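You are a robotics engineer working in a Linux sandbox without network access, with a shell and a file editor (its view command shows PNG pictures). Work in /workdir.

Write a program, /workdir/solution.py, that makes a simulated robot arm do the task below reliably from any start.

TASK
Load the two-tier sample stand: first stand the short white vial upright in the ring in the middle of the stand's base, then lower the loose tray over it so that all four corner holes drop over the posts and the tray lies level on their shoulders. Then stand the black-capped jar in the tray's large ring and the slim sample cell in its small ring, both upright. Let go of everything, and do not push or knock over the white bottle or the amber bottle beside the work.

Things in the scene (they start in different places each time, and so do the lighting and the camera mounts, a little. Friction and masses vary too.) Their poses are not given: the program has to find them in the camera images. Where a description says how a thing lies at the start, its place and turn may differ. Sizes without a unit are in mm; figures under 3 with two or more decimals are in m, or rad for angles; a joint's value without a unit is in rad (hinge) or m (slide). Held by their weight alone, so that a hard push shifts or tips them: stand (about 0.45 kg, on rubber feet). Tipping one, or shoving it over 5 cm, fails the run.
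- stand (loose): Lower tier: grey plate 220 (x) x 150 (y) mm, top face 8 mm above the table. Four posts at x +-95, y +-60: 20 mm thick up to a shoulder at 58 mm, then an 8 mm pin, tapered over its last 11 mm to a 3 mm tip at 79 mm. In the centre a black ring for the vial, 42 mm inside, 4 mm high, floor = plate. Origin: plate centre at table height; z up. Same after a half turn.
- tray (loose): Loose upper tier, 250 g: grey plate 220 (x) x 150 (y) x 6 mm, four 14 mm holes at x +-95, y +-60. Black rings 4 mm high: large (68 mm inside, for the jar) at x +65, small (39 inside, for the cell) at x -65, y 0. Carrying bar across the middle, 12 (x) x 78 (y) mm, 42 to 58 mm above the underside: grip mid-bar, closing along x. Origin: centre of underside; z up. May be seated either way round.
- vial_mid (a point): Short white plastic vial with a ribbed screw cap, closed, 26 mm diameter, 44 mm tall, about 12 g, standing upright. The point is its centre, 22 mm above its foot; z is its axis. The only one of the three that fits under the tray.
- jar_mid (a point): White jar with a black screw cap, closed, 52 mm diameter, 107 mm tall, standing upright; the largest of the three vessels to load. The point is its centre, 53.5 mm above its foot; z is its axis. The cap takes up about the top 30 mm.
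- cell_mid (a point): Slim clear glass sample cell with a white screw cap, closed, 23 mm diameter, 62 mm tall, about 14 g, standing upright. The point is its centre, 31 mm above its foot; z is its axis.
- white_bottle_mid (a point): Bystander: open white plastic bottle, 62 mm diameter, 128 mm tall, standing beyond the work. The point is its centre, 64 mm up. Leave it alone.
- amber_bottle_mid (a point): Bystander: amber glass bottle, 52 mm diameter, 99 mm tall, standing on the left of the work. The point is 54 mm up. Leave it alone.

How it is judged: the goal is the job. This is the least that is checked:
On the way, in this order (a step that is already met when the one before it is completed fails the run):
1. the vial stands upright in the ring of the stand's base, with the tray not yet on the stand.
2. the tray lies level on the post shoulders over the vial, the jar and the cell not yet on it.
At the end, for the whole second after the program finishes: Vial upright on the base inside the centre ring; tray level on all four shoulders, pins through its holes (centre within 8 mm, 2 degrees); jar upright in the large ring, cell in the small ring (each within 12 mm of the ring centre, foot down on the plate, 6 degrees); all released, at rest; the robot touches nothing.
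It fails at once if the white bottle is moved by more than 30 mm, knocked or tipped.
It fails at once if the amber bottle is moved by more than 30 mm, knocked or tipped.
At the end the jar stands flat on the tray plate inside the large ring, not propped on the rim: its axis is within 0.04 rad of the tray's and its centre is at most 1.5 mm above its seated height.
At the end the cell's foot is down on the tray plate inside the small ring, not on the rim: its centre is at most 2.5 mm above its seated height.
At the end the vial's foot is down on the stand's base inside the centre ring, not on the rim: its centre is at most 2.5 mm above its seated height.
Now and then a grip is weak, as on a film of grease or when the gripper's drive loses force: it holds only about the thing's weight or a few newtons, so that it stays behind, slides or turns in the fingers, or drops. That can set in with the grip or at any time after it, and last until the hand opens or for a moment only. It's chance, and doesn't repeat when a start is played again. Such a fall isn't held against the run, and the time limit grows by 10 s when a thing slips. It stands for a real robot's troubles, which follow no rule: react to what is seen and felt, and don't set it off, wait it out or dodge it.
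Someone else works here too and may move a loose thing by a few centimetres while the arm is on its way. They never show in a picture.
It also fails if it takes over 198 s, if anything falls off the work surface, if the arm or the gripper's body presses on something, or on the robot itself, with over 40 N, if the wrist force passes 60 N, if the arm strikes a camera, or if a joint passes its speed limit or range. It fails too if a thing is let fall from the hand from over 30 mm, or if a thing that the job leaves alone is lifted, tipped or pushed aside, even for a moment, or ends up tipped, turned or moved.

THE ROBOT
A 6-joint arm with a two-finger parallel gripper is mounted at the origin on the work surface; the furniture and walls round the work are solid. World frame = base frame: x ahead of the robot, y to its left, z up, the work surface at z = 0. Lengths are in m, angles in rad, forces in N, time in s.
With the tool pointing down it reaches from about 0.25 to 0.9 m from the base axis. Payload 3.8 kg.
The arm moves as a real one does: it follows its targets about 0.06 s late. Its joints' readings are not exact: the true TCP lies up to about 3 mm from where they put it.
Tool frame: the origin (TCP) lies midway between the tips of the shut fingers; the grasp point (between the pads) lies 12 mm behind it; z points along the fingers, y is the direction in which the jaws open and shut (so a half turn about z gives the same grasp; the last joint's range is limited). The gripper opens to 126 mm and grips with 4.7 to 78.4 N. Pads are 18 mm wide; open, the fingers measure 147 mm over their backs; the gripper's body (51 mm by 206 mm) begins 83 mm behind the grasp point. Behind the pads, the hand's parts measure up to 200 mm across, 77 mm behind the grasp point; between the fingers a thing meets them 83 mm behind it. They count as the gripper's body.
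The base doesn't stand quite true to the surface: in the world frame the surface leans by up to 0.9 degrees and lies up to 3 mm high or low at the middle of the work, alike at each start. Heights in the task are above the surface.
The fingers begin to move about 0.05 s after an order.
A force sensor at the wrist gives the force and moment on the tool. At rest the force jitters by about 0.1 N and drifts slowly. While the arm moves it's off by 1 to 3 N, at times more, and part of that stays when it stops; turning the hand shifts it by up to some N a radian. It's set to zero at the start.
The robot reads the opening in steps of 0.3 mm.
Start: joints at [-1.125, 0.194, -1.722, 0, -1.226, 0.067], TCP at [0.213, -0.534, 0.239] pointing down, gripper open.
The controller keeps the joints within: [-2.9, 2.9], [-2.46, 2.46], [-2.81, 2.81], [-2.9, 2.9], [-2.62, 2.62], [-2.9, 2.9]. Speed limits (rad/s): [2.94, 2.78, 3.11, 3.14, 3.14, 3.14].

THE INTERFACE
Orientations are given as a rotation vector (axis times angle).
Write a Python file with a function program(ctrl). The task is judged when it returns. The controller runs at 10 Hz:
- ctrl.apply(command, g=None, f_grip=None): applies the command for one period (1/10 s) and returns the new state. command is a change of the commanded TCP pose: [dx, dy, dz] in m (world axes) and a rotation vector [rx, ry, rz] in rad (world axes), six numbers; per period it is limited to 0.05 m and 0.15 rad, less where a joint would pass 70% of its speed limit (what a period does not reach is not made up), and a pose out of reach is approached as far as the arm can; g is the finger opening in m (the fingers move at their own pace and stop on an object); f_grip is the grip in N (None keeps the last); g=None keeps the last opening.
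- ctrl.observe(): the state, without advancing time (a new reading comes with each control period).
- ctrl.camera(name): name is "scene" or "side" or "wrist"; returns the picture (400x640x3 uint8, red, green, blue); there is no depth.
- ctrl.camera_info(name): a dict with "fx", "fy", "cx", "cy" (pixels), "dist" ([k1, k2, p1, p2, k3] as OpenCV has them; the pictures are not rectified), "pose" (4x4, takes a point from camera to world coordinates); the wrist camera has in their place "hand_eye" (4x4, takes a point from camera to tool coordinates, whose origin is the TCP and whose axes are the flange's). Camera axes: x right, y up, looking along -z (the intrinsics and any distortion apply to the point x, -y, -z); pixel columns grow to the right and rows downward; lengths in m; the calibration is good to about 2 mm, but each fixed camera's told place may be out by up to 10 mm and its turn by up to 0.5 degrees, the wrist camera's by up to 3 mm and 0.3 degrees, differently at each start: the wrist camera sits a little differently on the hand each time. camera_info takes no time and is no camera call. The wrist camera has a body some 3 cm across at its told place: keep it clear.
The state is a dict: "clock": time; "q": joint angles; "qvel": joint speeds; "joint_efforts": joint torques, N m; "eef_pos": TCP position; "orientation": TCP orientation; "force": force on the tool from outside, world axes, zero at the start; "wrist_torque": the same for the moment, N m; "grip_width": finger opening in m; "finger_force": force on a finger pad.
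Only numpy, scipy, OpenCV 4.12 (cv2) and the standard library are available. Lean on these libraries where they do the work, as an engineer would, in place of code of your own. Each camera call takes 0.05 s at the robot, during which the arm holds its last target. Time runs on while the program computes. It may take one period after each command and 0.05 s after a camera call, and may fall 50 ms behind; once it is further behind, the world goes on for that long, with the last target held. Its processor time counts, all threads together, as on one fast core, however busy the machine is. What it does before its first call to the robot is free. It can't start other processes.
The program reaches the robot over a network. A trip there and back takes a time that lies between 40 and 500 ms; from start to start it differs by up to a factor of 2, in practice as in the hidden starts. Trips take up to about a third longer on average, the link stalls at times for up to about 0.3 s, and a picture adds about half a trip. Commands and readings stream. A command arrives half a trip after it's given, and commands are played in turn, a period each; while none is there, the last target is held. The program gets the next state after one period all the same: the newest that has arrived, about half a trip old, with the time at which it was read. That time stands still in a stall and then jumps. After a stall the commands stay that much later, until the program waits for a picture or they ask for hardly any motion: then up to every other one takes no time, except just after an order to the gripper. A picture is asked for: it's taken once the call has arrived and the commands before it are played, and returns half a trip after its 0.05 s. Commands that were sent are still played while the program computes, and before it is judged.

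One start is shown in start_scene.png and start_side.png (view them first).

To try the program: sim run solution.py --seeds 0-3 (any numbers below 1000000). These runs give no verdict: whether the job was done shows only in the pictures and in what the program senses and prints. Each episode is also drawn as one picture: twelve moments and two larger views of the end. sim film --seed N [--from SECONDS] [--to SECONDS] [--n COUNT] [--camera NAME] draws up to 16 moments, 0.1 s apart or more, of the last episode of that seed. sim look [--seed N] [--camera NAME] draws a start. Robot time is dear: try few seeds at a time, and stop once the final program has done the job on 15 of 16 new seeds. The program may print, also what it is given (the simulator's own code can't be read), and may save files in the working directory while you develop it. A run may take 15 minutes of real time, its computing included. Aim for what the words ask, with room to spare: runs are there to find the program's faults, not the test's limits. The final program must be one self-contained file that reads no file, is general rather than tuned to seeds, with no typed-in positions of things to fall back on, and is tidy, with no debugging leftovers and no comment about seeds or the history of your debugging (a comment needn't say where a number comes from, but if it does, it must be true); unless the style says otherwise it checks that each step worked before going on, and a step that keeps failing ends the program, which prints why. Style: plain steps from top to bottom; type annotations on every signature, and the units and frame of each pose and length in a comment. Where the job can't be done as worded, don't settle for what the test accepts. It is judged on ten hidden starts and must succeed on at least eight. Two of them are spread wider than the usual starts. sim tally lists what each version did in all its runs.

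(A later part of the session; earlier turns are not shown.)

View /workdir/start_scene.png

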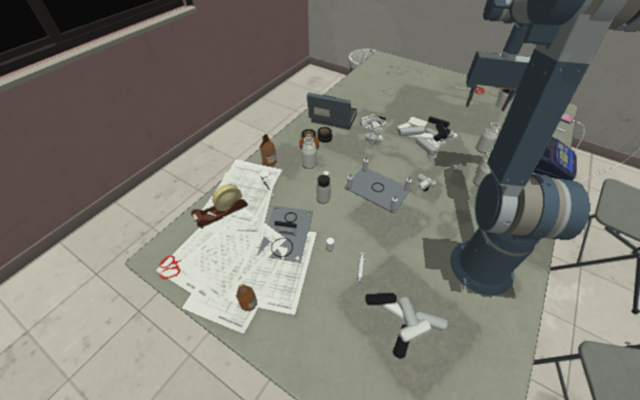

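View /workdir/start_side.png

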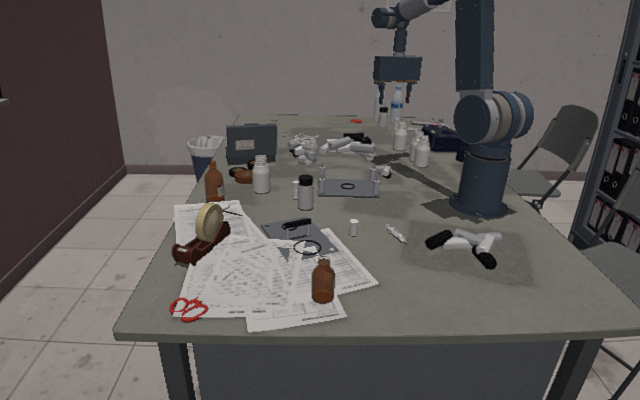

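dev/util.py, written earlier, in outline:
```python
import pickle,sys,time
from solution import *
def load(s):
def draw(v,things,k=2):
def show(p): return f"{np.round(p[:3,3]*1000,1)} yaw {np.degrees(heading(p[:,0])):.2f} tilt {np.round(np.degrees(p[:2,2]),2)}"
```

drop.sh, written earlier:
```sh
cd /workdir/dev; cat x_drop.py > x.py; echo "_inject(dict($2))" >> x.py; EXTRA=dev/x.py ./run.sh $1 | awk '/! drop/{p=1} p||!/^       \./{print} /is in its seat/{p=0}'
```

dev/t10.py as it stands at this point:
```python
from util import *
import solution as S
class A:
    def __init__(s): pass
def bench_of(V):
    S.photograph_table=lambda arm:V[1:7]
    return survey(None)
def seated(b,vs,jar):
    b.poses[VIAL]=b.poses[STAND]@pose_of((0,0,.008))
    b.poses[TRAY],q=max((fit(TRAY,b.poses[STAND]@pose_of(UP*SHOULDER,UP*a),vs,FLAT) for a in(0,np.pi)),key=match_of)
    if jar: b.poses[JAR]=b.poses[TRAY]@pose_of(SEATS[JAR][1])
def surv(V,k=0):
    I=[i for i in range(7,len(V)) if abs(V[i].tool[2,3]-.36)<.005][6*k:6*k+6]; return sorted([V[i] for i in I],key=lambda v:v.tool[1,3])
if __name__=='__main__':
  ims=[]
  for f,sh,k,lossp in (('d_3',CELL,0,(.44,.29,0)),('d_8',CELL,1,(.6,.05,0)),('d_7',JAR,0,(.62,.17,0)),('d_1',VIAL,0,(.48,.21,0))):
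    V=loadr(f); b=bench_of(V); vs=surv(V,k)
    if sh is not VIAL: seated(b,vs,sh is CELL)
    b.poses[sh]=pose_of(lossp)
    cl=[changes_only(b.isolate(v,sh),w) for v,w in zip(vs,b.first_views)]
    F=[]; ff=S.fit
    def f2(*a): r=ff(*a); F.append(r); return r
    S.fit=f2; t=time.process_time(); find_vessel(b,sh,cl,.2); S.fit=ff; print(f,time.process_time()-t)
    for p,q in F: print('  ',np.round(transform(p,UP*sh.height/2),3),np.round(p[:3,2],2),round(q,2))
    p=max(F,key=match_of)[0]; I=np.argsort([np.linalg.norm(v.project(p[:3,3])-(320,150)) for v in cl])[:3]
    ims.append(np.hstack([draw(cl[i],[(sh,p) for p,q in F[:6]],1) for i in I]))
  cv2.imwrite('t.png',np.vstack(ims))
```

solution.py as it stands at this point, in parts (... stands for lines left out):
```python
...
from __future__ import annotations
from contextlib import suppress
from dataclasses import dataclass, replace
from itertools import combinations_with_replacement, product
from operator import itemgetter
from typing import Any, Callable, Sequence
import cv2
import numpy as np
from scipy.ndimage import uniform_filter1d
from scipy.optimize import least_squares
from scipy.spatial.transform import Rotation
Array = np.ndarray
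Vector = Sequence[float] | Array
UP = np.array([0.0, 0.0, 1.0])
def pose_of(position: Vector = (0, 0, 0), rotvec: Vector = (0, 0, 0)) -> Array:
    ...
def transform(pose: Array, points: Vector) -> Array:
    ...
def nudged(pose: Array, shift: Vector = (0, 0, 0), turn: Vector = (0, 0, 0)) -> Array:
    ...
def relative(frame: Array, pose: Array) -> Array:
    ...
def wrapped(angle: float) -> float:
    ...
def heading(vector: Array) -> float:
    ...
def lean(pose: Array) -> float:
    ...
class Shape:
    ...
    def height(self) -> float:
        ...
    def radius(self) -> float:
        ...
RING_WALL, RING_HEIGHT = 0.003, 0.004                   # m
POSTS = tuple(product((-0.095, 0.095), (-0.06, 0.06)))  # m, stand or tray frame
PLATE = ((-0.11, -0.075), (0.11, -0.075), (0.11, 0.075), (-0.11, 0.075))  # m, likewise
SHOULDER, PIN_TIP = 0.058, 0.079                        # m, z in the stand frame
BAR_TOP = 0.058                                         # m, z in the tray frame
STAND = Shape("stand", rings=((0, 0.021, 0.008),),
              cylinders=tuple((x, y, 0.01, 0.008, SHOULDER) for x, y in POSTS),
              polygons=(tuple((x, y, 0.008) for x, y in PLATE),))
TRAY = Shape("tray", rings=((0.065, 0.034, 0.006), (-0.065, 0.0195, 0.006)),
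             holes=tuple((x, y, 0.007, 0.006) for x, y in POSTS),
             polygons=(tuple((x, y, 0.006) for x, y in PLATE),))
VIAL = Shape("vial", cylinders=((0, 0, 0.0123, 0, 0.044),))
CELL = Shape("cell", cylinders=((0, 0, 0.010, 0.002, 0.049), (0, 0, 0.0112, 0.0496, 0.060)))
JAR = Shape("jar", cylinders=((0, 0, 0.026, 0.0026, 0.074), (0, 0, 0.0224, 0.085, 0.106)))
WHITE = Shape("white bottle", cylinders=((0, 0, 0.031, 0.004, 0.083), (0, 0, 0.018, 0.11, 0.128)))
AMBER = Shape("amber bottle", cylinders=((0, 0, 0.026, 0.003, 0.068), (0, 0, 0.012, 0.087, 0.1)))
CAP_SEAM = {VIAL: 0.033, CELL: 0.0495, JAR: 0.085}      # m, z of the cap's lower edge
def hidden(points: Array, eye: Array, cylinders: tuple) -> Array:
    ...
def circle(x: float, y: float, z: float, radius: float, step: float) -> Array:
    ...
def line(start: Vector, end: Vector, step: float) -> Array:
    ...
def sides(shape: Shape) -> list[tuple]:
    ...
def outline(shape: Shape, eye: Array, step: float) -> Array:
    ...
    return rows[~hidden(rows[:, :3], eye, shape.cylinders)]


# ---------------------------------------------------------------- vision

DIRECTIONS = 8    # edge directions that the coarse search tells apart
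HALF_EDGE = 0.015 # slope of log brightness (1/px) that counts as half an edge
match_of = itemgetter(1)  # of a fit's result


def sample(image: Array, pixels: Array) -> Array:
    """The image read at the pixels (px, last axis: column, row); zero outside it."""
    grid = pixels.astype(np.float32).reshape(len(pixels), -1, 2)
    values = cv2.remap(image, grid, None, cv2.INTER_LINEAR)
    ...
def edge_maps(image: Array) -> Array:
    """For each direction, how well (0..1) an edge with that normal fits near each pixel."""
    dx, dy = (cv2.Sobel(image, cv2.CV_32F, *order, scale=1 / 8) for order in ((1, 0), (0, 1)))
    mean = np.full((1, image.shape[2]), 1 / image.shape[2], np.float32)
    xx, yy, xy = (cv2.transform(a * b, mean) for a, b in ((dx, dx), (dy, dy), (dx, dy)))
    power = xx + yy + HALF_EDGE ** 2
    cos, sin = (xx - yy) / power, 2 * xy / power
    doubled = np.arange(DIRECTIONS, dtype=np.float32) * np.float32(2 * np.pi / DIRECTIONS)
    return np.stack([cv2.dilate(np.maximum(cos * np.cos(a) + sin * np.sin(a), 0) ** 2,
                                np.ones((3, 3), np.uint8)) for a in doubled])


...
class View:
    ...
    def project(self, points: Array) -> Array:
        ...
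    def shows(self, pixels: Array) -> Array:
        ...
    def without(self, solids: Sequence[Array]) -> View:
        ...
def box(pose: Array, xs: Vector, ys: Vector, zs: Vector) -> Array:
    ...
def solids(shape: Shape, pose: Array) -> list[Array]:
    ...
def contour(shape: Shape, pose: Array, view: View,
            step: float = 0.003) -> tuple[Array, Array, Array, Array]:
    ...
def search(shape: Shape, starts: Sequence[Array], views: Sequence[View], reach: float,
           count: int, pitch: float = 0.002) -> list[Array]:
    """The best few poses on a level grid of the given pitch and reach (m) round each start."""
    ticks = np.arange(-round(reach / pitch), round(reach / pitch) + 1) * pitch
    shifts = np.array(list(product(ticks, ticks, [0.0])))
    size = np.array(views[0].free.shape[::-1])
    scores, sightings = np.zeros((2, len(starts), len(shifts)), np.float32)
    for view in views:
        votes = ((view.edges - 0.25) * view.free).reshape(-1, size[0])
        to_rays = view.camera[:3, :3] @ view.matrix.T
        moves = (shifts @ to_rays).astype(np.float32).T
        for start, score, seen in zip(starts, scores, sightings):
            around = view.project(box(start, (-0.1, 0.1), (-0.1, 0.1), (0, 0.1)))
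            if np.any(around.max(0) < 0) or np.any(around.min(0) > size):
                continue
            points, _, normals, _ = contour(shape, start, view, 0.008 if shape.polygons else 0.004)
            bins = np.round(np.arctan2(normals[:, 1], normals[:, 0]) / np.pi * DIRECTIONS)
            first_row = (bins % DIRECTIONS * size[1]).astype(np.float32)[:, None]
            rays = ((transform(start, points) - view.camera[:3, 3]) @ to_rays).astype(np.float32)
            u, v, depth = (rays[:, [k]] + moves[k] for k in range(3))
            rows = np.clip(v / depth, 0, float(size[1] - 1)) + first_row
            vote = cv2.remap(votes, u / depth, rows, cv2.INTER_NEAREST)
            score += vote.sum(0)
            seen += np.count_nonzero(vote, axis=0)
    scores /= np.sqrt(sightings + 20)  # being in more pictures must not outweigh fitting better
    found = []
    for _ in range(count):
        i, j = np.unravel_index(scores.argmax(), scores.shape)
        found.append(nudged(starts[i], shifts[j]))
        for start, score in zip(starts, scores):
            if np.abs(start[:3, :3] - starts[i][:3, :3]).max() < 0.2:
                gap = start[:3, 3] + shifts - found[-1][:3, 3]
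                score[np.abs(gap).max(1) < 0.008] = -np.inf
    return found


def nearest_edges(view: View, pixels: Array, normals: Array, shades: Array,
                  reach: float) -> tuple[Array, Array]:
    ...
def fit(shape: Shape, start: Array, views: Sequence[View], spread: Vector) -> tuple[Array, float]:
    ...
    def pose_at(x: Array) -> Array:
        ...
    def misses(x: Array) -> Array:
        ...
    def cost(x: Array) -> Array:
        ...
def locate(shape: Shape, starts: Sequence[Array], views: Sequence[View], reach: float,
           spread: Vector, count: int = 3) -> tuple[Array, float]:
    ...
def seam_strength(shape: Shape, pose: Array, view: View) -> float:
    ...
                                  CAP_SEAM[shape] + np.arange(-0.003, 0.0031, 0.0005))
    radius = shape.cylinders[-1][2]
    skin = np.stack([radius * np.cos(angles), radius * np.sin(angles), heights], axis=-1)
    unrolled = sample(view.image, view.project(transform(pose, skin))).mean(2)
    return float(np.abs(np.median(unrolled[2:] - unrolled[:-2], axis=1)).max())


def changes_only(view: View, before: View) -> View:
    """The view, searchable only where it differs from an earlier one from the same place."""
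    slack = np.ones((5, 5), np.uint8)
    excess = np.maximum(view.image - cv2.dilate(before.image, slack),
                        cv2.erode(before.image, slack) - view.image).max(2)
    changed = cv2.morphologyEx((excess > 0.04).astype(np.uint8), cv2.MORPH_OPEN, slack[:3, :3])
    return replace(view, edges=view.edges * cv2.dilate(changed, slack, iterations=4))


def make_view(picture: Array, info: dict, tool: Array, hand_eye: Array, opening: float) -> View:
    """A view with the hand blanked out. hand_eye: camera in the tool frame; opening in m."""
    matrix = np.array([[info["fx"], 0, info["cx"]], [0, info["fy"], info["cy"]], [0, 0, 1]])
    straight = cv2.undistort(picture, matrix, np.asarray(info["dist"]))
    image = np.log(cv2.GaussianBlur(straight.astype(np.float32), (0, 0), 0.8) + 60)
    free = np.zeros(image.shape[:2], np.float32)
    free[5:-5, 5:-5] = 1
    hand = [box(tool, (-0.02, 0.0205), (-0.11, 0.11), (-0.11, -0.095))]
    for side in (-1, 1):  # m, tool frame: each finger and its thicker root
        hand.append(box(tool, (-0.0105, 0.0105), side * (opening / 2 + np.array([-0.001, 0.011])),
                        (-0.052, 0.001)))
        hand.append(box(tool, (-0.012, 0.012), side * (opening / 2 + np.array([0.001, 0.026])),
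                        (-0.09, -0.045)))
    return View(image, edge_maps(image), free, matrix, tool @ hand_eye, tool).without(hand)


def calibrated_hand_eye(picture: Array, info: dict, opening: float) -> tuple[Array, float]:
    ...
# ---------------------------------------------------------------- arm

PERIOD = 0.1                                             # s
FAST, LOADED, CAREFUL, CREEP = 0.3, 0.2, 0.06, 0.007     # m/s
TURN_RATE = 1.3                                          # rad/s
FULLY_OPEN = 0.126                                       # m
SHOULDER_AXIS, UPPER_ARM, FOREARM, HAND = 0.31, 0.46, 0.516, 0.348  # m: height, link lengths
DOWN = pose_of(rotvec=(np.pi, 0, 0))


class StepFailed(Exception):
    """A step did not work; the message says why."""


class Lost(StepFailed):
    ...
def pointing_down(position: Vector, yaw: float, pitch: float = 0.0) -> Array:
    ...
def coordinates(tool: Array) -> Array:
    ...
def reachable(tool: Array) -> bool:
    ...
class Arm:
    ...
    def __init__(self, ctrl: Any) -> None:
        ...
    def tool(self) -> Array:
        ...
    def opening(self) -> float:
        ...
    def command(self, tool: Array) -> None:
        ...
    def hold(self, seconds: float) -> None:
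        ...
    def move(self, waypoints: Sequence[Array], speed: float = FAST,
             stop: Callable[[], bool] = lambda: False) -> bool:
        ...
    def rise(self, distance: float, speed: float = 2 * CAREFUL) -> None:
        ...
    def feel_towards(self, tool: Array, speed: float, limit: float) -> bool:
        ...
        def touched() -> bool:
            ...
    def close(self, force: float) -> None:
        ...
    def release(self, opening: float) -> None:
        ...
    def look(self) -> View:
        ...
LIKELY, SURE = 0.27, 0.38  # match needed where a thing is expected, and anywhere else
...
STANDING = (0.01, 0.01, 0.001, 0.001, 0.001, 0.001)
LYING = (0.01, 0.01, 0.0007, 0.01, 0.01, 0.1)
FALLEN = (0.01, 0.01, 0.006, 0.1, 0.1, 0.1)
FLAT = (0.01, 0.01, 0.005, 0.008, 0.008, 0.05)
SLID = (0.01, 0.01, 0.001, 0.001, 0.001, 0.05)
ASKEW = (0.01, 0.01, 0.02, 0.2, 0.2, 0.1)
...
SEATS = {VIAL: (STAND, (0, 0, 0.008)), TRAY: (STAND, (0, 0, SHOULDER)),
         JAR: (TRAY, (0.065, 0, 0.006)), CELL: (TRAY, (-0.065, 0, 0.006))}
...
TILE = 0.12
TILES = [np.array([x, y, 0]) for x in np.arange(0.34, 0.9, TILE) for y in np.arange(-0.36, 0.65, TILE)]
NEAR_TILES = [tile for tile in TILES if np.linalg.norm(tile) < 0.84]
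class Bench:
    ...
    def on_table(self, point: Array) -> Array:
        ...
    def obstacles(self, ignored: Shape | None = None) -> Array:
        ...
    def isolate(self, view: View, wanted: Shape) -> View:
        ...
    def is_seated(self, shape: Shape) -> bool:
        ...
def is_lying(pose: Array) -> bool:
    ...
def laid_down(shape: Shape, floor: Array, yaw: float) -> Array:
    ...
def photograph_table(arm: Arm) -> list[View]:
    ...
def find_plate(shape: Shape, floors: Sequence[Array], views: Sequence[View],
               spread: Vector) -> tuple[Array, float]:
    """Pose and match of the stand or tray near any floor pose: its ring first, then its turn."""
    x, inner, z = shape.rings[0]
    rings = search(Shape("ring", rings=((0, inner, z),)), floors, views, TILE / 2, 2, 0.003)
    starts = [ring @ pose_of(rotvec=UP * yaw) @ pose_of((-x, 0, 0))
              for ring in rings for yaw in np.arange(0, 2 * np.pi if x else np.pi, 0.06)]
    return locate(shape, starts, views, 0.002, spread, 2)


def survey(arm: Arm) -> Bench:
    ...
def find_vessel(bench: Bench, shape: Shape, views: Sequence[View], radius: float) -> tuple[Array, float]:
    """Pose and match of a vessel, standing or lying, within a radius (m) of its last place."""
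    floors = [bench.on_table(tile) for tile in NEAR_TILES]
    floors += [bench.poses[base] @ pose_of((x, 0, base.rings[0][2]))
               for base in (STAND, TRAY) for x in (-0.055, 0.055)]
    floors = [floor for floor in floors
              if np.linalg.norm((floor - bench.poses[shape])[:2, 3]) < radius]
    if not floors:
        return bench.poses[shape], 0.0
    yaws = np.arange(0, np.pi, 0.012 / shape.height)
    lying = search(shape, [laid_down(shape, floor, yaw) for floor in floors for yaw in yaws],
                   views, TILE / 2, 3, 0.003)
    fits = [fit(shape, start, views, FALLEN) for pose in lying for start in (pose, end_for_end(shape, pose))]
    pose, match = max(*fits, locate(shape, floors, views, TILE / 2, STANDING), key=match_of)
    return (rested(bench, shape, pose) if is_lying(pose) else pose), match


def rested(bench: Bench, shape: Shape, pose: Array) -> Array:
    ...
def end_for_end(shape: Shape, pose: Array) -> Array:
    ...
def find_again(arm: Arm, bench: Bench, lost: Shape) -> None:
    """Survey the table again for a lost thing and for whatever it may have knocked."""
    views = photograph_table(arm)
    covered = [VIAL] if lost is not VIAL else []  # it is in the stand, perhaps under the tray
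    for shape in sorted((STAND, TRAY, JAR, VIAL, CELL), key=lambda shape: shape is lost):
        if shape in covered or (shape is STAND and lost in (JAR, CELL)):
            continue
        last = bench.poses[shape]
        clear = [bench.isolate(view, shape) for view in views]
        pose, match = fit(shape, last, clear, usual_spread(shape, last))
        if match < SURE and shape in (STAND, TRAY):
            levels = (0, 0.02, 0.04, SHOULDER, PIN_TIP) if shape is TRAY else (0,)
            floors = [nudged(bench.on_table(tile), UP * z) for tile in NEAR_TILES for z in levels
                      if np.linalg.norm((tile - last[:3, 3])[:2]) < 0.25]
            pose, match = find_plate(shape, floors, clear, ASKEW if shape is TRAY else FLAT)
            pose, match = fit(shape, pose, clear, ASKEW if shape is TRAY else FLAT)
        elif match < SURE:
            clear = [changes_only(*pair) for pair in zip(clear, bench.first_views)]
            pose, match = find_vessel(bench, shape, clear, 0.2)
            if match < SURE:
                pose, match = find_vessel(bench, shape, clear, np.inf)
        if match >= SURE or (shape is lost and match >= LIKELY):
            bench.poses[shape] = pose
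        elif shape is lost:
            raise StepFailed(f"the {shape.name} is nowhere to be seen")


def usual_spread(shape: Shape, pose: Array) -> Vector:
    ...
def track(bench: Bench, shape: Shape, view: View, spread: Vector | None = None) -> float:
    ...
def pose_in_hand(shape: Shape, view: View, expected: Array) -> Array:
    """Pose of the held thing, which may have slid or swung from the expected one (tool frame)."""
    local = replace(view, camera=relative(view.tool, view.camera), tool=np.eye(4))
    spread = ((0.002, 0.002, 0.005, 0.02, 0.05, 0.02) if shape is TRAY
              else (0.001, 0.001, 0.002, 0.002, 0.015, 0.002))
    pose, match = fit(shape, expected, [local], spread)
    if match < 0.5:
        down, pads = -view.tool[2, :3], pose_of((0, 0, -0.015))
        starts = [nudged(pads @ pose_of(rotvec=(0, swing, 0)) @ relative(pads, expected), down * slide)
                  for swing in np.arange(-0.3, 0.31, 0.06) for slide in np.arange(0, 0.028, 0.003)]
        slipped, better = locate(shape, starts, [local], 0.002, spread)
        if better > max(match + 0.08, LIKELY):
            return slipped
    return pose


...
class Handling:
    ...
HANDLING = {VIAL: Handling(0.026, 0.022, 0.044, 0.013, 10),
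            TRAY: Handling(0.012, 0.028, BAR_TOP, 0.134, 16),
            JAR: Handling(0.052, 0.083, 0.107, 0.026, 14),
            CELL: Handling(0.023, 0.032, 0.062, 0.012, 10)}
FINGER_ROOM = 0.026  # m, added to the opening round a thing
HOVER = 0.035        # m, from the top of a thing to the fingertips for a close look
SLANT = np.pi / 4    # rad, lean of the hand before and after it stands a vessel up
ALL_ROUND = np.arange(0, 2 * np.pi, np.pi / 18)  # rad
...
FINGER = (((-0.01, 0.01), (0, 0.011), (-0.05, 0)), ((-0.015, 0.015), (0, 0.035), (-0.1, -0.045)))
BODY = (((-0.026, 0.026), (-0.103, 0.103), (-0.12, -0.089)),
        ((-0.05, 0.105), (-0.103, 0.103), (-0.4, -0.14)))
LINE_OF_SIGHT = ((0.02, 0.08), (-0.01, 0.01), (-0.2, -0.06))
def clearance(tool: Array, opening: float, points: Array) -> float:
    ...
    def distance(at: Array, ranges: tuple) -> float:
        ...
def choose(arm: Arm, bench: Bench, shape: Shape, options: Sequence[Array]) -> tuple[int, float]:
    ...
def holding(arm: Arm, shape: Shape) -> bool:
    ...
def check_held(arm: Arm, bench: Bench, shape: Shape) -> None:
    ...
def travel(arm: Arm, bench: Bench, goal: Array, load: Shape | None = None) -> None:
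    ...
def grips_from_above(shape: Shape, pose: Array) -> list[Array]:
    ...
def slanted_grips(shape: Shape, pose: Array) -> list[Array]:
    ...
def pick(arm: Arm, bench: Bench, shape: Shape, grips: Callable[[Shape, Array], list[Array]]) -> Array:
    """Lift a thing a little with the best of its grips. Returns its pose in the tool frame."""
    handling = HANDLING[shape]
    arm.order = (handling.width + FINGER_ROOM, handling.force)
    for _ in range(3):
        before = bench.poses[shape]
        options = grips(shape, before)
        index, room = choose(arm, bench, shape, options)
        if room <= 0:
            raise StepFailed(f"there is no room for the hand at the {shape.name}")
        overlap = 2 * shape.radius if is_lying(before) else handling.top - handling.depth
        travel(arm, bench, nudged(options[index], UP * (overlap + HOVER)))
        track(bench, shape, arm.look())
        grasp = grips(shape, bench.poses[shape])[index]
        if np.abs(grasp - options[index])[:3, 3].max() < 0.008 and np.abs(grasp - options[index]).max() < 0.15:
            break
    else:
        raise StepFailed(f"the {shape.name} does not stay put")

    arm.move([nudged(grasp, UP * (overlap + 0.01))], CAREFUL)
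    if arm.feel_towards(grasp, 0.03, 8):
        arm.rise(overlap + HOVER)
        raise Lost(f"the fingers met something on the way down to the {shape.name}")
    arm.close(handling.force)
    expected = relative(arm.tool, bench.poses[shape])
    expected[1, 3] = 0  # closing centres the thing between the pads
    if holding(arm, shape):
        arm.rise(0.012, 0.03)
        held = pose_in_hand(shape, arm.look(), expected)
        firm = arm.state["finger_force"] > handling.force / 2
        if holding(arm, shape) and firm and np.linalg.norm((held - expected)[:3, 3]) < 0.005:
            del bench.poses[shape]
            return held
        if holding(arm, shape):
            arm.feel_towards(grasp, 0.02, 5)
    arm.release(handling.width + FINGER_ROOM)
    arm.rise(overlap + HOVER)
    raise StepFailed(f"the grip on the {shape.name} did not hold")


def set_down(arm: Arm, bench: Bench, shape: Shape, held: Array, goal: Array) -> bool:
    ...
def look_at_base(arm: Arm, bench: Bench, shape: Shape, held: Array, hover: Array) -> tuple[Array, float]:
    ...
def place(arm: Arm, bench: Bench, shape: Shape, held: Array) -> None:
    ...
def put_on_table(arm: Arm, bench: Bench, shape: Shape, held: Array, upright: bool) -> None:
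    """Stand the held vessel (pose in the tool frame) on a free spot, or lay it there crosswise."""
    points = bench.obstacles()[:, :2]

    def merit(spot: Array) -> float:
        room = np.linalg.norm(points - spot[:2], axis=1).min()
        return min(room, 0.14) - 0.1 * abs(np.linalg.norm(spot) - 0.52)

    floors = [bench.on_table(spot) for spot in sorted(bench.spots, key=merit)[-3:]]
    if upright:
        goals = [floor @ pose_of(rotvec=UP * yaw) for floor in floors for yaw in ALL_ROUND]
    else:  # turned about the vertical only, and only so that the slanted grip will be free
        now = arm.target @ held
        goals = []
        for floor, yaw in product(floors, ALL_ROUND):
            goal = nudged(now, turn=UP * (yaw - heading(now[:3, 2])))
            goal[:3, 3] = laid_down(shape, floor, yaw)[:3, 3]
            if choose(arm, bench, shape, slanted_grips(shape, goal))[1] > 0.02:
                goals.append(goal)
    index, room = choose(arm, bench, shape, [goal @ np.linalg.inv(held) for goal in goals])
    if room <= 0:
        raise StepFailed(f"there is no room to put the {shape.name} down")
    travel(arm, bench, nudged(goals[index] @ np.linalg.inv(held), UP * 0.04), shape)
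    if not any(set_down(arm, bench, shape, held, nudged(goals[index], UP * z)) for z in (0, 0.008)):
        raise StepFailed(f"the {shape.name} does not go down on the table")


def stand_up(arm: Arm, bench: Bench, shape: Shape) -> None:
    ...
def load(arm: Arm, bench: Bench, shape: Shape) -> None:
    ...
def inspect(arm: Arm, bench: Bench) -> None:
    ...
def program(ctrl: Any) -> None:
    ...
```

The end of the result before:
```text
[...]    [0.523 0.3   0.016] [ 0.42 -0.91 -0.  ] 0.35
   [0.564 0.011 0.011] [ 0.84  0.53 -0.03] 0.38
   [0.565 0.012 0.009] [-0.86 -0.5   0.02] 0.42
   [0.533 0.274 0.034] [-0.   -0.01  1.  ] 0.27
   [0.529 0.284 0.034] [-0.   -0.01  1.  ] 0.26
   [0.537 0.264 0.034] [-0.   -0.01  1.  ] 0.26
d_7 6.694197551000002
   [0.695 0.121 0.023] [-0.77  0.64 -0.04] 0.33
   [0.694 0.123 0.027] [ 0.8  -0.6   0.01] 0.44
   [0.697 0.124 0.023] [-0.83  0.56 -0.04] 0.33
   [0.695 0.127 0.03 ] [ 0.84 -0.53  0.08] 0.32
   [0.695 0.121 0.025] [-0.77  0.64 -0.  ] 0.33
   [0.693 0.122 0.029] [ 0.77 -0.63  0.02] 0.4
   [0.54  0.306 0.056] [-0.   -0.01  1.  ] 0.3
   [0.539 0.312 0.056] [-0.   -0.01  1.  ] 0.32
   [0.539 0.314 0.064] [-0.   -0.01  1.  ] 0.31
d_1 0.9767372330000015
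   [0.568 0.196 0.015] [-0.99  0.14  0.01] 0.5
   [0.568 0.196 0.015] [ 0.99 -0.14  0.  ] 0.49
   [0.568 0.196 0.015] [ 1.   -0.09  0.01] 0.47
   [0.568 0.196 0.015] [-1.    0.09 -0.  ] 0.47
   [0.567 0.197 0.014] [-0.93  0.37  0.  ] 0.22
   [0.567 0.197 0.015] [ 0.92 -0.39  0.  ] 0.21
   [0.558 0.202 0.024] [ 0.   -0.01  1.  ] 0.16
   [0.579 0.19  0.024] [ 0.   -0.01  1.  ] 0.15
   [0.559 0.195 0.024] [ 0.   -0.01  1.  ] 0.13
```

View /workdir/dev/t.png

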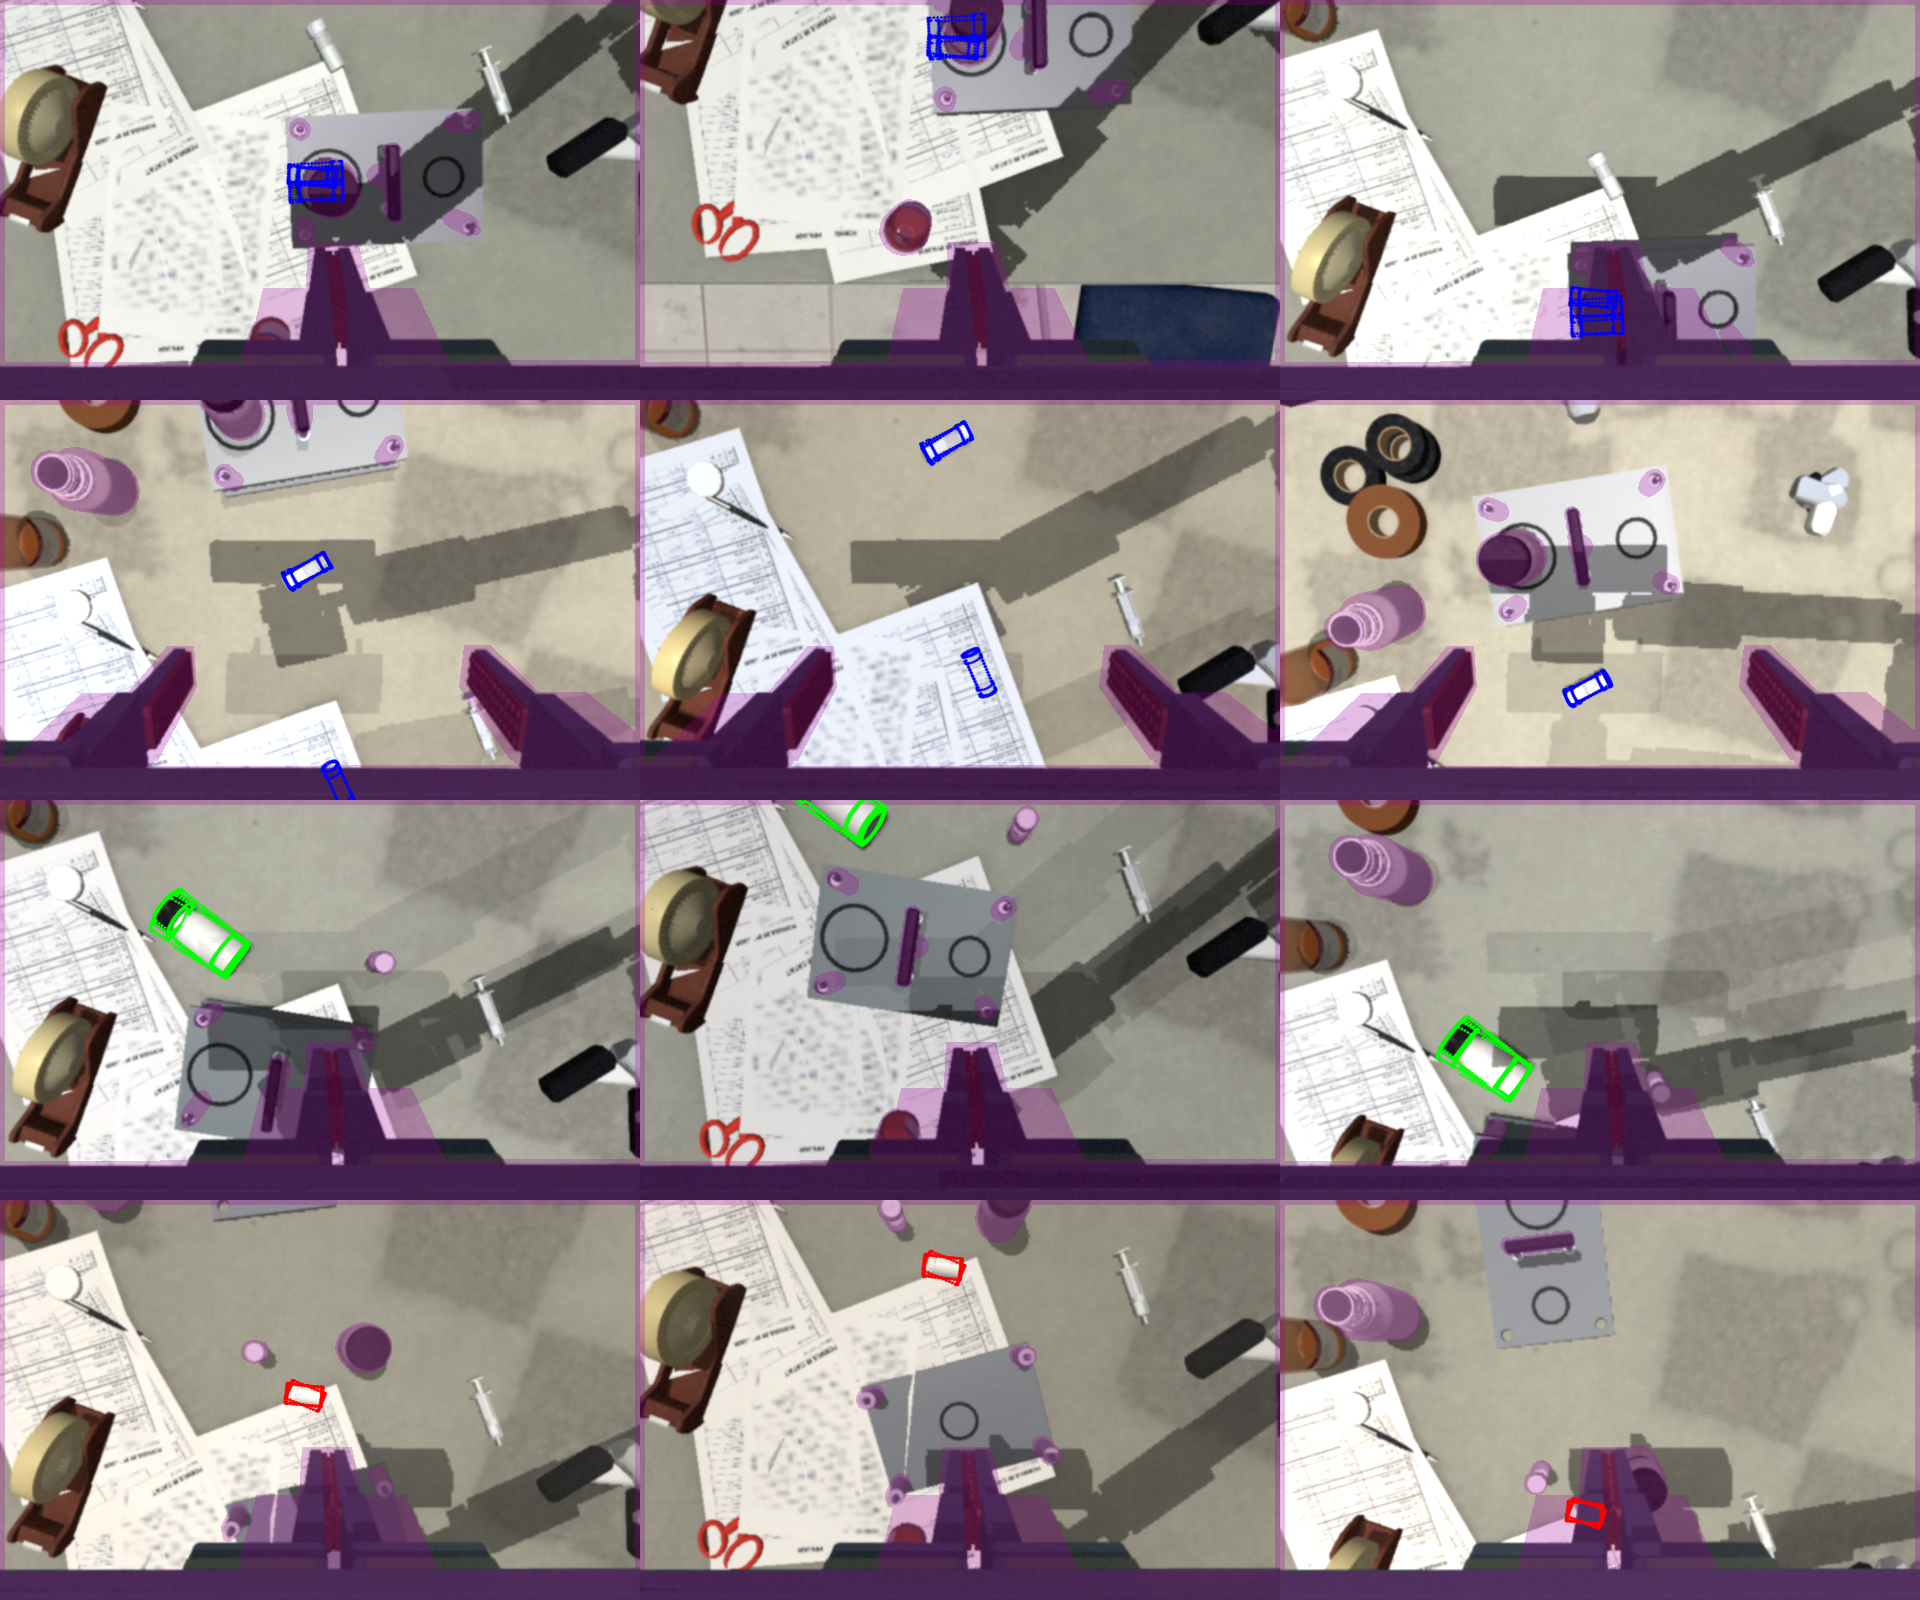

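```bash
cd /workdir/dev; python3 - <<'E'
s=open('part1.py').read()
s=s.replace('''    """For each direction, how well (0..1) an edge with that normal fits near each pixel."""''','''    """For each direction, each pixel's vote for (+) or against (-) an edge with that normal."""''')
s=s.replace('''    doubled = np.arange(DIRECTIONS, dtype=np.float32) * np.float32(2 * np.pi / DIRECTIONS)
    return np.stack([cv2.dilate(np.maximum(cos * np.cos(a) + sin * np.sin(a), 0) ** 2,
                                np.ones((3, 3), np.uint8)) for a in doubled])
''','''    maps = []
    for doubled in np.linspace(0, 2 * np.pi, DIRECTIONS, endpoint=False, dtype=np.float32):
        agreement = np.maximum(cos * np.cos(doubled) + sin * np.sin(doubled), 0) ** 2
        agreement = cv2.dilate(agreement, np.ones((3, 3), np.uint8))
        by_chance = cv2.blur(agreement, (25, 25))  # high on print and other busy ground
        maps.append(agreement - np.maximum(by_chance, NO_EDGE))
    return np.stack(maps)
''')
s=s.replace("match_of = itemgetter","NO_EDGE = 0.2     # vote against an outline point where the picture has no edge\nmatch_of = itemgetter")
s=s.replace("((view.edges - 0.25) * view.free)","(view.edges * view.free)")
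s=s.replace("0.008 if shape.polygons else 0.004)","step)").replace("""    size = np.array(views[0]""","""    step = 0.008 if shape.polygons else max(0.004, 0.25 * shape.radius) if shape.cylinders else 0.005
    size = np.array(views[0]""")
a=s.index("def changes_only"); b=s.index("def make_view")
s=s[:a]+'''def news_only(view: View, before: View, known: dict[Shape, Array]) -> View:
    """The view, voting only where it differs from an earlier one and no known thing is the cause."""
    slack = np.ones((5, 5), np.uint8)
    excess = np.maximum(view.image - cv2.dilate(before.image, slack),
                        cv2.erode(before.image, slack) - view.image).max(2)
    new = cv2.morphologyEx((excess > 0.04).astype(np.uint8), cv2.MORPH_OPEN, slack[:3, :3])
    new = cv2.dilate(new, slack, iterations=4)
    for shape, pose in known.items():
        for pixel in np.clip(contour(shape, pose, view)[1], -5000, 5000):
            cv2.circle(new, np.round(pixel).astype(int), 3, 0, cv2.FILLED)
    bare = view.without([solid for shape, pose in known.items() for solid in solids(shape, pose)])
    return replace(view, edges=np.where(new * bare.free > 0, view.edges, np.float32(-NO_EDGE)))


'''+s[b:]
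open('part1.py','w').write(s)
s=open('part2.py').read()
s=s.replace("""            clear = [changes_only(*pair) for pair in zip(clear, bench.first_views)]
            pose, match = find_vessel(bench, shape, clear, 0.2)
            if match < SURE:
                pose, match = find_vessel(bench, shape, clear, np.inf)
""","""            others = {other: pose for other, pose in bench.poses.items() if other is not shape}
            news = [news_only(*pair, others) for pair in zip(views, bench.first_views)]
            pose, match = find_vessel(bench, shape, news, 0.2)
            if match < SURE and shape is lost:
                pose, match = find_vessel(bench, shape, news, np.inf)
""")
s=s.replace("""    fits = [fit(shape, start, views, FALLEN) for pose in lying for start in (pose, end_for_end(shape, pose))]
    pose, match = max(*fits, locate(shape, floors, views, TILE / 2, STANDING), key=match_of)
""","""    standing = search(shape, floors, views, TILE / 2, 2, 0.002)
    clear = [bench.isolate(view, shape) for view in views]
    fits = [fit(shape, start, clear, FALLEN) for pose in lying for start in (pose, end_for_end(shape, pose))]
    fits += [fit(shape, start, clear, STANDING) for start in standing]
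    pose, match = max(fits, key=match_of)
""")
s=s.replace("""        if holding(arm, shape) and firm and np.linalg.norm((held - expected)[:3, 3]) < 0.005:""","""        slide = np.linalg.norm(transform(held @ np.linalg.inv(expected), GRASP_POINT) - GRASP_POINT)
        if holding(arm, shape) and firm and slide < 0.006:""")
s=s.replace("pose_of((0, 0, -0.015))","pose_of(GRASP_POINT)").replace("DOWN = pose_of(","GRASP_POINT = np.array([0, 0, -0.012])                   # m, tool frame\nDOWN = pose_of(")
s=s.replace("""            goal = nudged(now, turn=UP * (yaw - heading(now[:3, 2])))
            goal[:3, 3] = laid_down(shape, floor, yaw)[:3, 3]
""","""            flat = laid_down(shape, floor, yaw)
            goal = nudged(now, (flat - now)[:3, 3], UP * (yaw - heading(now[:3, 2])))
            goal = nudged(goal, turn=np.cross(goal[:3, 2], flat[:3, 2]))
""").replace("# turned about the vertical only, and only so that the slanted grip will be free","# not rolled about its own axis, and only such that a slanted grip will be free")
open('part2.py','w').write(s)
E
cat part1.py part2.py > ../solution.py; sed -i 's/cl=\[changes_only(b.isolate(v,sh),w)/cl=[news_only(v,w,{k:p for k,p in b.poses.items() if k is not sh})/' t10.py; sed -i 's/if n==5/XX/; s/if st\[.n.\]==5: arm.order=(0.,None); arm.command=cmd/if st["n"]==3: arm.order=(0.,None); arm.command=cmd/; s/width+.006/width+.012/' x_drop.py; python3 t10.py
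cat > t11.py <<'E'
from util import *
import solution as S, glob
from multiprocessing import Pool
def go(f):
    cv2.setNumThreads(1)
    V=loadr(f); n=7 if abs(V[6].tool[2,3]-.36)<.01 else 6
    S.photograph_table=lambda arm:V[1:n]; L=[]; ff=S.fit
    def f2(*a): r=ff(*a); L.append((a[0].name,r[1],r[0][:2,3])); return r
    S.fit=f2; t=time.process_time()
    try: survey(None)
    except StepFailed as e: print(f,e)
    S.fit=ff; o=f'{f:6}'
    for nme in ('stand','tray','jar','vial','cell','white bottle','amber bottle'):
        R=[x for x in L if x[0]==nme]
        if not R: continue
        b=max(R,key=match_of); o+=f' {nme[:5]} {b[1]:.2f}/{max([x[1] for x in R if np.linalg.norm(x[2]-b[2])>.01],default=0):.2f} r{[id(x) for x in R].index(id(b))}'
    print(o,round(time.process_time()-t,1),flush=True)
Pool(4).map(go,sys.argv[1:] or [f[:-4] for f in sorted(glob.glob('r_*.pkl'))]+['lay_0'],1)
E
OMP_NUM_THREADS=1 python3 t11.py
```

```text
d_3 1.952606373
   [0.537 0.184 0.015] [-0.43  0.9   0.03] 0.32
   [0.541 0.177 0.014] [ 0.43 -0.9  -0.02] 0.36
   [0.539 0.185 0.014] [-0.54  0.84  0.02] 0.33
   [0.538 0.186 0.013] [ 0.54 -0.84 -0.02] 0.26
   [0.55  0.177 0.012] [-0.75  0.66 -0.  ] 0.18
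   [0.549 0.18  0.012] [ 0.74 -0.68 -0.  ] 0.19
   [0.534 0.194 0.032] [ 0.   -0.01  1.  ] 0.21
   [0.534 0.2   0.032] [ 0.   -0.01  1.  ] 0.19
d_8 1.761866401999999
   [0.564 0.01  0.014] [ 0.9   0.44 -0.01] 0.37
   [0.566 0.011 0.013] [-0.89 -0.46  0.  ] 0.42
   [0.564 0.011 0.011] [ 0.84  0.53 -0.03] 0.38
   [0.565 0.012 0.009] [-0.86 -0.5   0.02] 0.42
   [0.576 0.018 0.008] [0.89 0.45 0.  ] 0.32
   [0.578 0.019 0.008] [-0.9  -0.43 -0.05] 0.22
   [0.533 0.274 0.034] [-0.   -0.01  1.  ] 0.27
   [0.537 0.264 0.034] [-0.   -0.01  1.  ] 0.26
d_7 3.9594001719999987
   [0.695 0.121 0.023] [-0.77  0.64 -0.04] 0.34
   [0.694 0.123 0.027] [ 0.8  -0.6   0.01] 0.44
   [0.678 0.139 0.025] [-0.8  0.6  0. ] 0.28
   [0.674 0.137 0.027] [ 0.8  -0.6  -0.04] 0.2
   [0.695 0.121 0.024] [-0.77  0.63 -0.  ] 0.32
   [0.693 0.122 0.028] [ 0.77 -0.64  0.01] 0.4
   [0.666 0.141 0.054] [-0.   -0.01  1.  ] 0.18
   [0.663 0.131 0.054] [-0.   -0.01  1.  ] 0.18
d_1 0.7003022540000003
   [0.568 0.196 0.015] [-0.99  0.14  0.01] 0.5
   [0.568 0.196 0.015] [ 0.99 -0.14  0.  ] 0.49
   [0.568 0.196 0.015] [ 1.   -0.09  0.01] 0.47
   [0.568 0.196 0.015] [-1.    0.09 -0.  ] 0.47
   [0.567 0.197 0.014] [-0.93  0.37  0.  ] 0.22
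   [0.567 0.197 0.015] [ 0.92 -0.39  0.  ] 0.21
   [0.579 0.19  0.024] [ 0.   -0.01  1.  ] 0.15
   [0.558 0.195 0.024] [ 0.   -0.01  1.  ] 0.13
r_2    stand 0.59/0.00 r0 tray 0.59/0.00 r0 jar 0.53/0.29 r0 vial 0.53/0.36 r0 cell 0.53/0.33 r0 white 0.55/0.30 r0 amber 0.57/0.31 r0 2.7
r_4    stand 0.64/0.00 r0 tray 0.72/0.38 r0 jar 0.69/0.34 r0 vial 0.55/0.37 r0 cell 0.54/0.33 r0 white 0.44/0.28 r0 amber 0.50/0.29 r0 3.2
r_3    stand 0.62/0.00 r1 tray 0.73/0.37 r0 jar 0.67/0.40 r0 vial 0.55/0.37 r0 cell 0.56/0.35 r0 white 0.62/0.24 r0 amber 0.57/0.20 r0 3.4
r_1    stand 0.67/0.00 r0 tray 0.68/0.34 r0 jar 0.60/0.40 r0 vial 0.64/0.30 r0 cell 0.52/0.32 r0 white 0.58/0.30 r0 amber 0.57/0.40 r0 3.7
r_5    stand 0.61/0.00 r0 tray 0.68/0.36 r0 jar 0.68/0.37 r0 vial 0.59/0.31 r0 cell 0.48/0.25 r0 white 0.61/0.30 r0 amber 0.51/0.42 r0 4.3
r_6    stand 0.65/0.00 r1 tray 0.68/0.36 r0 jar 0.72/0.35 r0 vial 0.66/0.36 r0 cell 0.51/0.28 r0 white 0.61/0.36 r0 amber 0.54/0.41 r0 4.1
r_7    stand 0.68/0.00 r0 tray 0.68/0.32 r0 jar 0.67/0.37 r0 vial 0.55/0.33 r0 cell 0.54/0.34 r0 white 0.63/0.26 r0 amber 0.57/0.28 r0 3.6
r_8    stand 0.63/0.00 r0 tray 0.59/0.35 r0 jar 0.64/0.20 r0 vial 0.54/0.35 r0 cell 0.53/0.33 r0 white 0.60/0.26 r0 amber 0.53/0.42 r0 3.9
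lay_0  stand 0.65/0.00 r0 tray 0.75/0.35 r0 jar 0.65/0.31 r0 vial 0.54/0.35 r0 cell 0.56/0.34 r0 white 0.58/0.33 r0 amber 0.52/0.42 r0 3.8
```

```bash
cd /workdir/dev; python3 - <<'E'
s=open('part2.py').read()
s=s.replace("floors, views, TILE / 2, 2, 0.003)\n    starts","floors, views, TILE / 2, 3, 0.003)\n    starts").replace("views, 0.002, spread, 2)","views, 0.002, spread)")
s=s.replace("if match < SURE and shape is lost:","if match < (LIKELY + SURE) / 2 and shape is lost:")
open('part2.py','w').write(s)
E
bash drop.sh 7 jar=.5; bash drop.sh 9 cell=.93;  bash drop.sh 10 vial=.9;
```

```text
seed 7: ran (145.27 s, 7.74 s of it while the program computed)
  peaks (forces smoothed over 0.04 s; joint_speed as a share of its limit): {'wrist_N': 26.03, 'joint_speed': 0.46}
  printed:
    KEY 181783
    32 s: the vial is in its seat
    50 s: the tray is in its seat
       ! drop jar [0.625 0.171 0.236]
    58 s: the jar slipped out of the fingers
       . 72.0 again [0.74, 0.57, 0.05, 0.35, 0.42, 0.33, 0.15, 0.31, 0.38, 0.17, 0.18] [0.642 0.145 0.027] [ 0.8 -0.6 -0. ]
       . 75.4 #25 track jar [-0.1  2.6 -0. ] [0.43, 0.43, 0.28, 0.25]  LYING [0.642 0.148 0.027] [ 0.79 -0.62 -0.  ]
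       . seam 0.61
       . seam 0.005
       . 76.6 #26 track jar [-0.1  0.  -0. ] [0.45, 0.45, 0.24, 0.27]  LYING [0.642 0.148 0.027] [ 0.79 -0.61 -0.  ]
       . 81.5 #27 hand jar [ 0.1 -0.5  0.2] [ 0.  -0.1 -0. ] [0.43, 0.46, 0.33, 0.3]
       . 86.9 #28 hand jar [-0.1 -0.1 -0.6] [0.  0.8 0. ] [0.48, 0.47, 0.35, 0.26]
       . 89.4 feel True 0.007 [ 0.3 -0.1  6.8]
       . 93.9 #29 track jar [-1.3 -0.4  0.1] [0.61]  LYING [ 0.395 -0.087  0.024] [ 0.77 -0.64 -0.01]
       . 98.7 #30 hand jar [-0.5 -0.5 -0.6] [-0.  -0.7 -0. ] [0.59]
       . 104.2 #31 hand jar [-0.3  0.  -0.2] [ 0.  -0.2  0. ] [0.64]
       . 106.7 feel True 0.007 [-0.7 -0.4  6.4]
       . 111.2 #32 track jar [-2.3 -1.2 -0.1] [0.61] 
       . 115.0 #33 hand jar [-0.2 -0.5 -0.4] [-0.  0.  0.] [0.57]
       . 118.7 #34 hand jar [-0.1  0.   0.1] [-0.  -0.1 -0. ] [0.63]
       . 118.7 #34 track tray [-0.6  0.4  0.3] [0.71] SEAT [-0.4 -3.8  1.3] 0.1
       . 120.2 #35 hand jar [ 0.   0.  -0.2] [-0. -0. -0.] [0.59]
       . 122.8 feel True 0.007 [-0.   0.3  6.1]
       . 125.4 #36 track tray [-0.4 -0.2  0.6] [0.74] SEAT [ 0.  -3.6  1.9] 0.2
       . 125.5 #36 track jar [ 0.3  0.  -0. ] [0.62] SEAT [ 0.7  0.3 -0.4] 0.2
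    125 s: the jar is in its seat
    142 s: the cell is in its seat
    Done: the stand is loaded.
seed 7 drawn, picture: /workdir/pics/film_31_7.png
1 run
seed 9: ran (99.34 s, 5.69 s of it while the program computed)
  peaks (forces smoothed over 0.04 s; joint_speed as a share of its limit): {'wrist_N': 16.6, 'joint_speed': 0.39}; upsets: ['vial was moved 22 mm at 15.9 s']
  printed:
    KEY 190871
    31 s: the vial is in its seat
    50 s: the tray is in its seat
    67 s: the jar is in its seat
       ! drop cell [0.503 0.334 0.221]
    76 s: the cell slipped out of the fingers
       . 88.8 again [0.63, 0.56, 0.22, 0.39, 0.35, 0.25, 0.32, 0.25, 0.16, 0.22, 0.19] [0.504 0.352 0.08 ] [ 0.71  0.71 -0.01]
       . 92.9 #31 track cell [-1.1 -1.7  0. ] [0.32, 0.37, 0.23, 0.2] SEAT [ 4.2  9.7 12.4] 91.2 LYING [0.503 0.35  0.08 ] [ 0.68  0.73 -0.01]
       . seam 0.07
       . seam 0.045
    93 s: there is no room for the hand at the cell
       . 94.6 #32 track cell [0.2 0.  0. ] [0.33, 0.33, 0.28, 0.23] SEAT [ 4.4  9.7 12.4] 91.3 LYING [0.503 0.35  0.08 ] [ 0.68  0.73 -0.01]
       . seam 0.075
       . seam 0.047
    94 s: there is no room for the hand at the cell
       . 96.3 #33 track cell [-0.  -0.1  0. ] [0.33, 0.33, 0.22, 0.18] SEAT [ 4.4  9.6 12.5] 91.3 LYING [0.503 0.35  0.08 ] [ 0.68  0.74 -0.01]
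       . seam 0.075
       . seam 0.045
    96 s: there is no room for the hand at the cell
       . 97.9 #34 track cell [0.2 0.1 0. ] [0.35, 0.35, 0.18, 0.23] SEAT [ 4.5  9.7 12.5] 91.3 LYING [0.503 0.35  0.08 ] [ 0.67  0.74 -0.01]
       . seam 0.063
       . seam 0.051
    98 s: there is no room for the hand at the cell
    Stopped: the cell could not be loaded in five tries
seed 9 drawn, picture: /workdir/pics/film_32_9.png
1 run
seed 10: ran (157.21 s, 6.92 s of it while the program computed)
  peaks (forces smoothed over 0.04 s; joint_speed as a share of its limit): {'wrist_N': 31.44, 'joint_speed': 0.41}
  printed:
    KEY 183564
       ! drop vial [ 0.517 -0.237  0.127]
    24 s: the vial slipped out of the fingers
       . 36.0 again [0.6, 0.75, 0.65, 0.56, 0.03, 0.51, 0.51, 0.34, 0.37, 0.26, 0.27, 0.28, 0.23] [ 0.486 -0.386  0.009] [0.49 0.87 0.01]
       . 41.0 #15 track vial [-0.6  0.9 -0. ] [0.41, 0.42, 0.17, 0.17]  LYING [ 0.486 -0.385  0.009] [0.51 0.86 0.01]
       . seam 0.033
       . seam 0.002
       . 42.3 #16 track vial [-0.9  0.3 -0. ] [0.42, 0.41, 0.18, 0.19]  LYING [ 0.485 -0.384  0.009] [0.52 0.86 0.01]
       . 46.4 #17 hand vial [-0.2 -0.2 -0.1] [-0.   0.1  0. ] [0.38, 0.38, 0.17, 0.17]
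       . 51.0 #18 hand vial [-0.3  0.   0.2] [ 0.   0.2 -0. ] [0.43, 0.43, 0.29, 0.17]
       . 53.7 feel True 0.007 [0.1 0.1 5.6]
       . 58.4 #19 track vial [ 3.7  1.3 -0. ] [0.41, 0.41, 0.29, 0.23]  LYING [ 0.51  -0.058  0.012] [-0.02  1.    0.01]
       . 62.6 #20 hand vial [-0.2 -0.3  0.2] [-0.   0.1  0. ] [0.38, 0.43, 0.16, 0.18]
       . 68.0 #21 hand vial [-0.1 -0.   0.2] [-0.   0.1  0. ] [0.32, 0.38, 0.22, 0.12]
       . 70.7 feel True 0.007 [-0.1 -0.3  5.7]
       . 75.3 #22 track vial [ 1.6 -0.5  0. ] [0.49, 0.5, 0.11, 0.1] 
       . 79.2 #23 hand vial [-0.1 -0.4  0.1] [-0.  -0.1 -0. ] [0.37, 0.37, 0.17, 0.14]
       . 82.8 #24 hand vial [-0.1 -0.2  0.1] [ 0.  -0.2 -0. ] [0.34, 0.34, 0.23, 0.26]
       . 82.8 #24 track stand [-0.3  1.  -0.6] [0.53] 
       . 83.9 #25 hand vial [-0.2 -0.1 -0. ] [-0.  -0.2 -0. ] [0.43, 0.43, 0.24, 0.2]
       . 86.3 feel True 0.007 [ 0.2 -0.1  7. ]
       . 88.9 #26 track stand [ 0.  -0.1  0.2] [0.54] 
       . 88.9 #26 track vial [0.  0.3 0. ] [0.48, 0.48, 0.21, 0.17] SEAT [ 0.1 -0.3 -0.2] 0.2
    89 s: the vial is in its seat
    110 s: the tray is in its seat
    118 s: the grip on the jar did not hold
    134 s: the jar is in its seat
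    153 s: the cell is in its seat
    Done: the stand is loaded.
seed 10 drawn, picture: /workdir/pics/film_33_10.png
1 run
```

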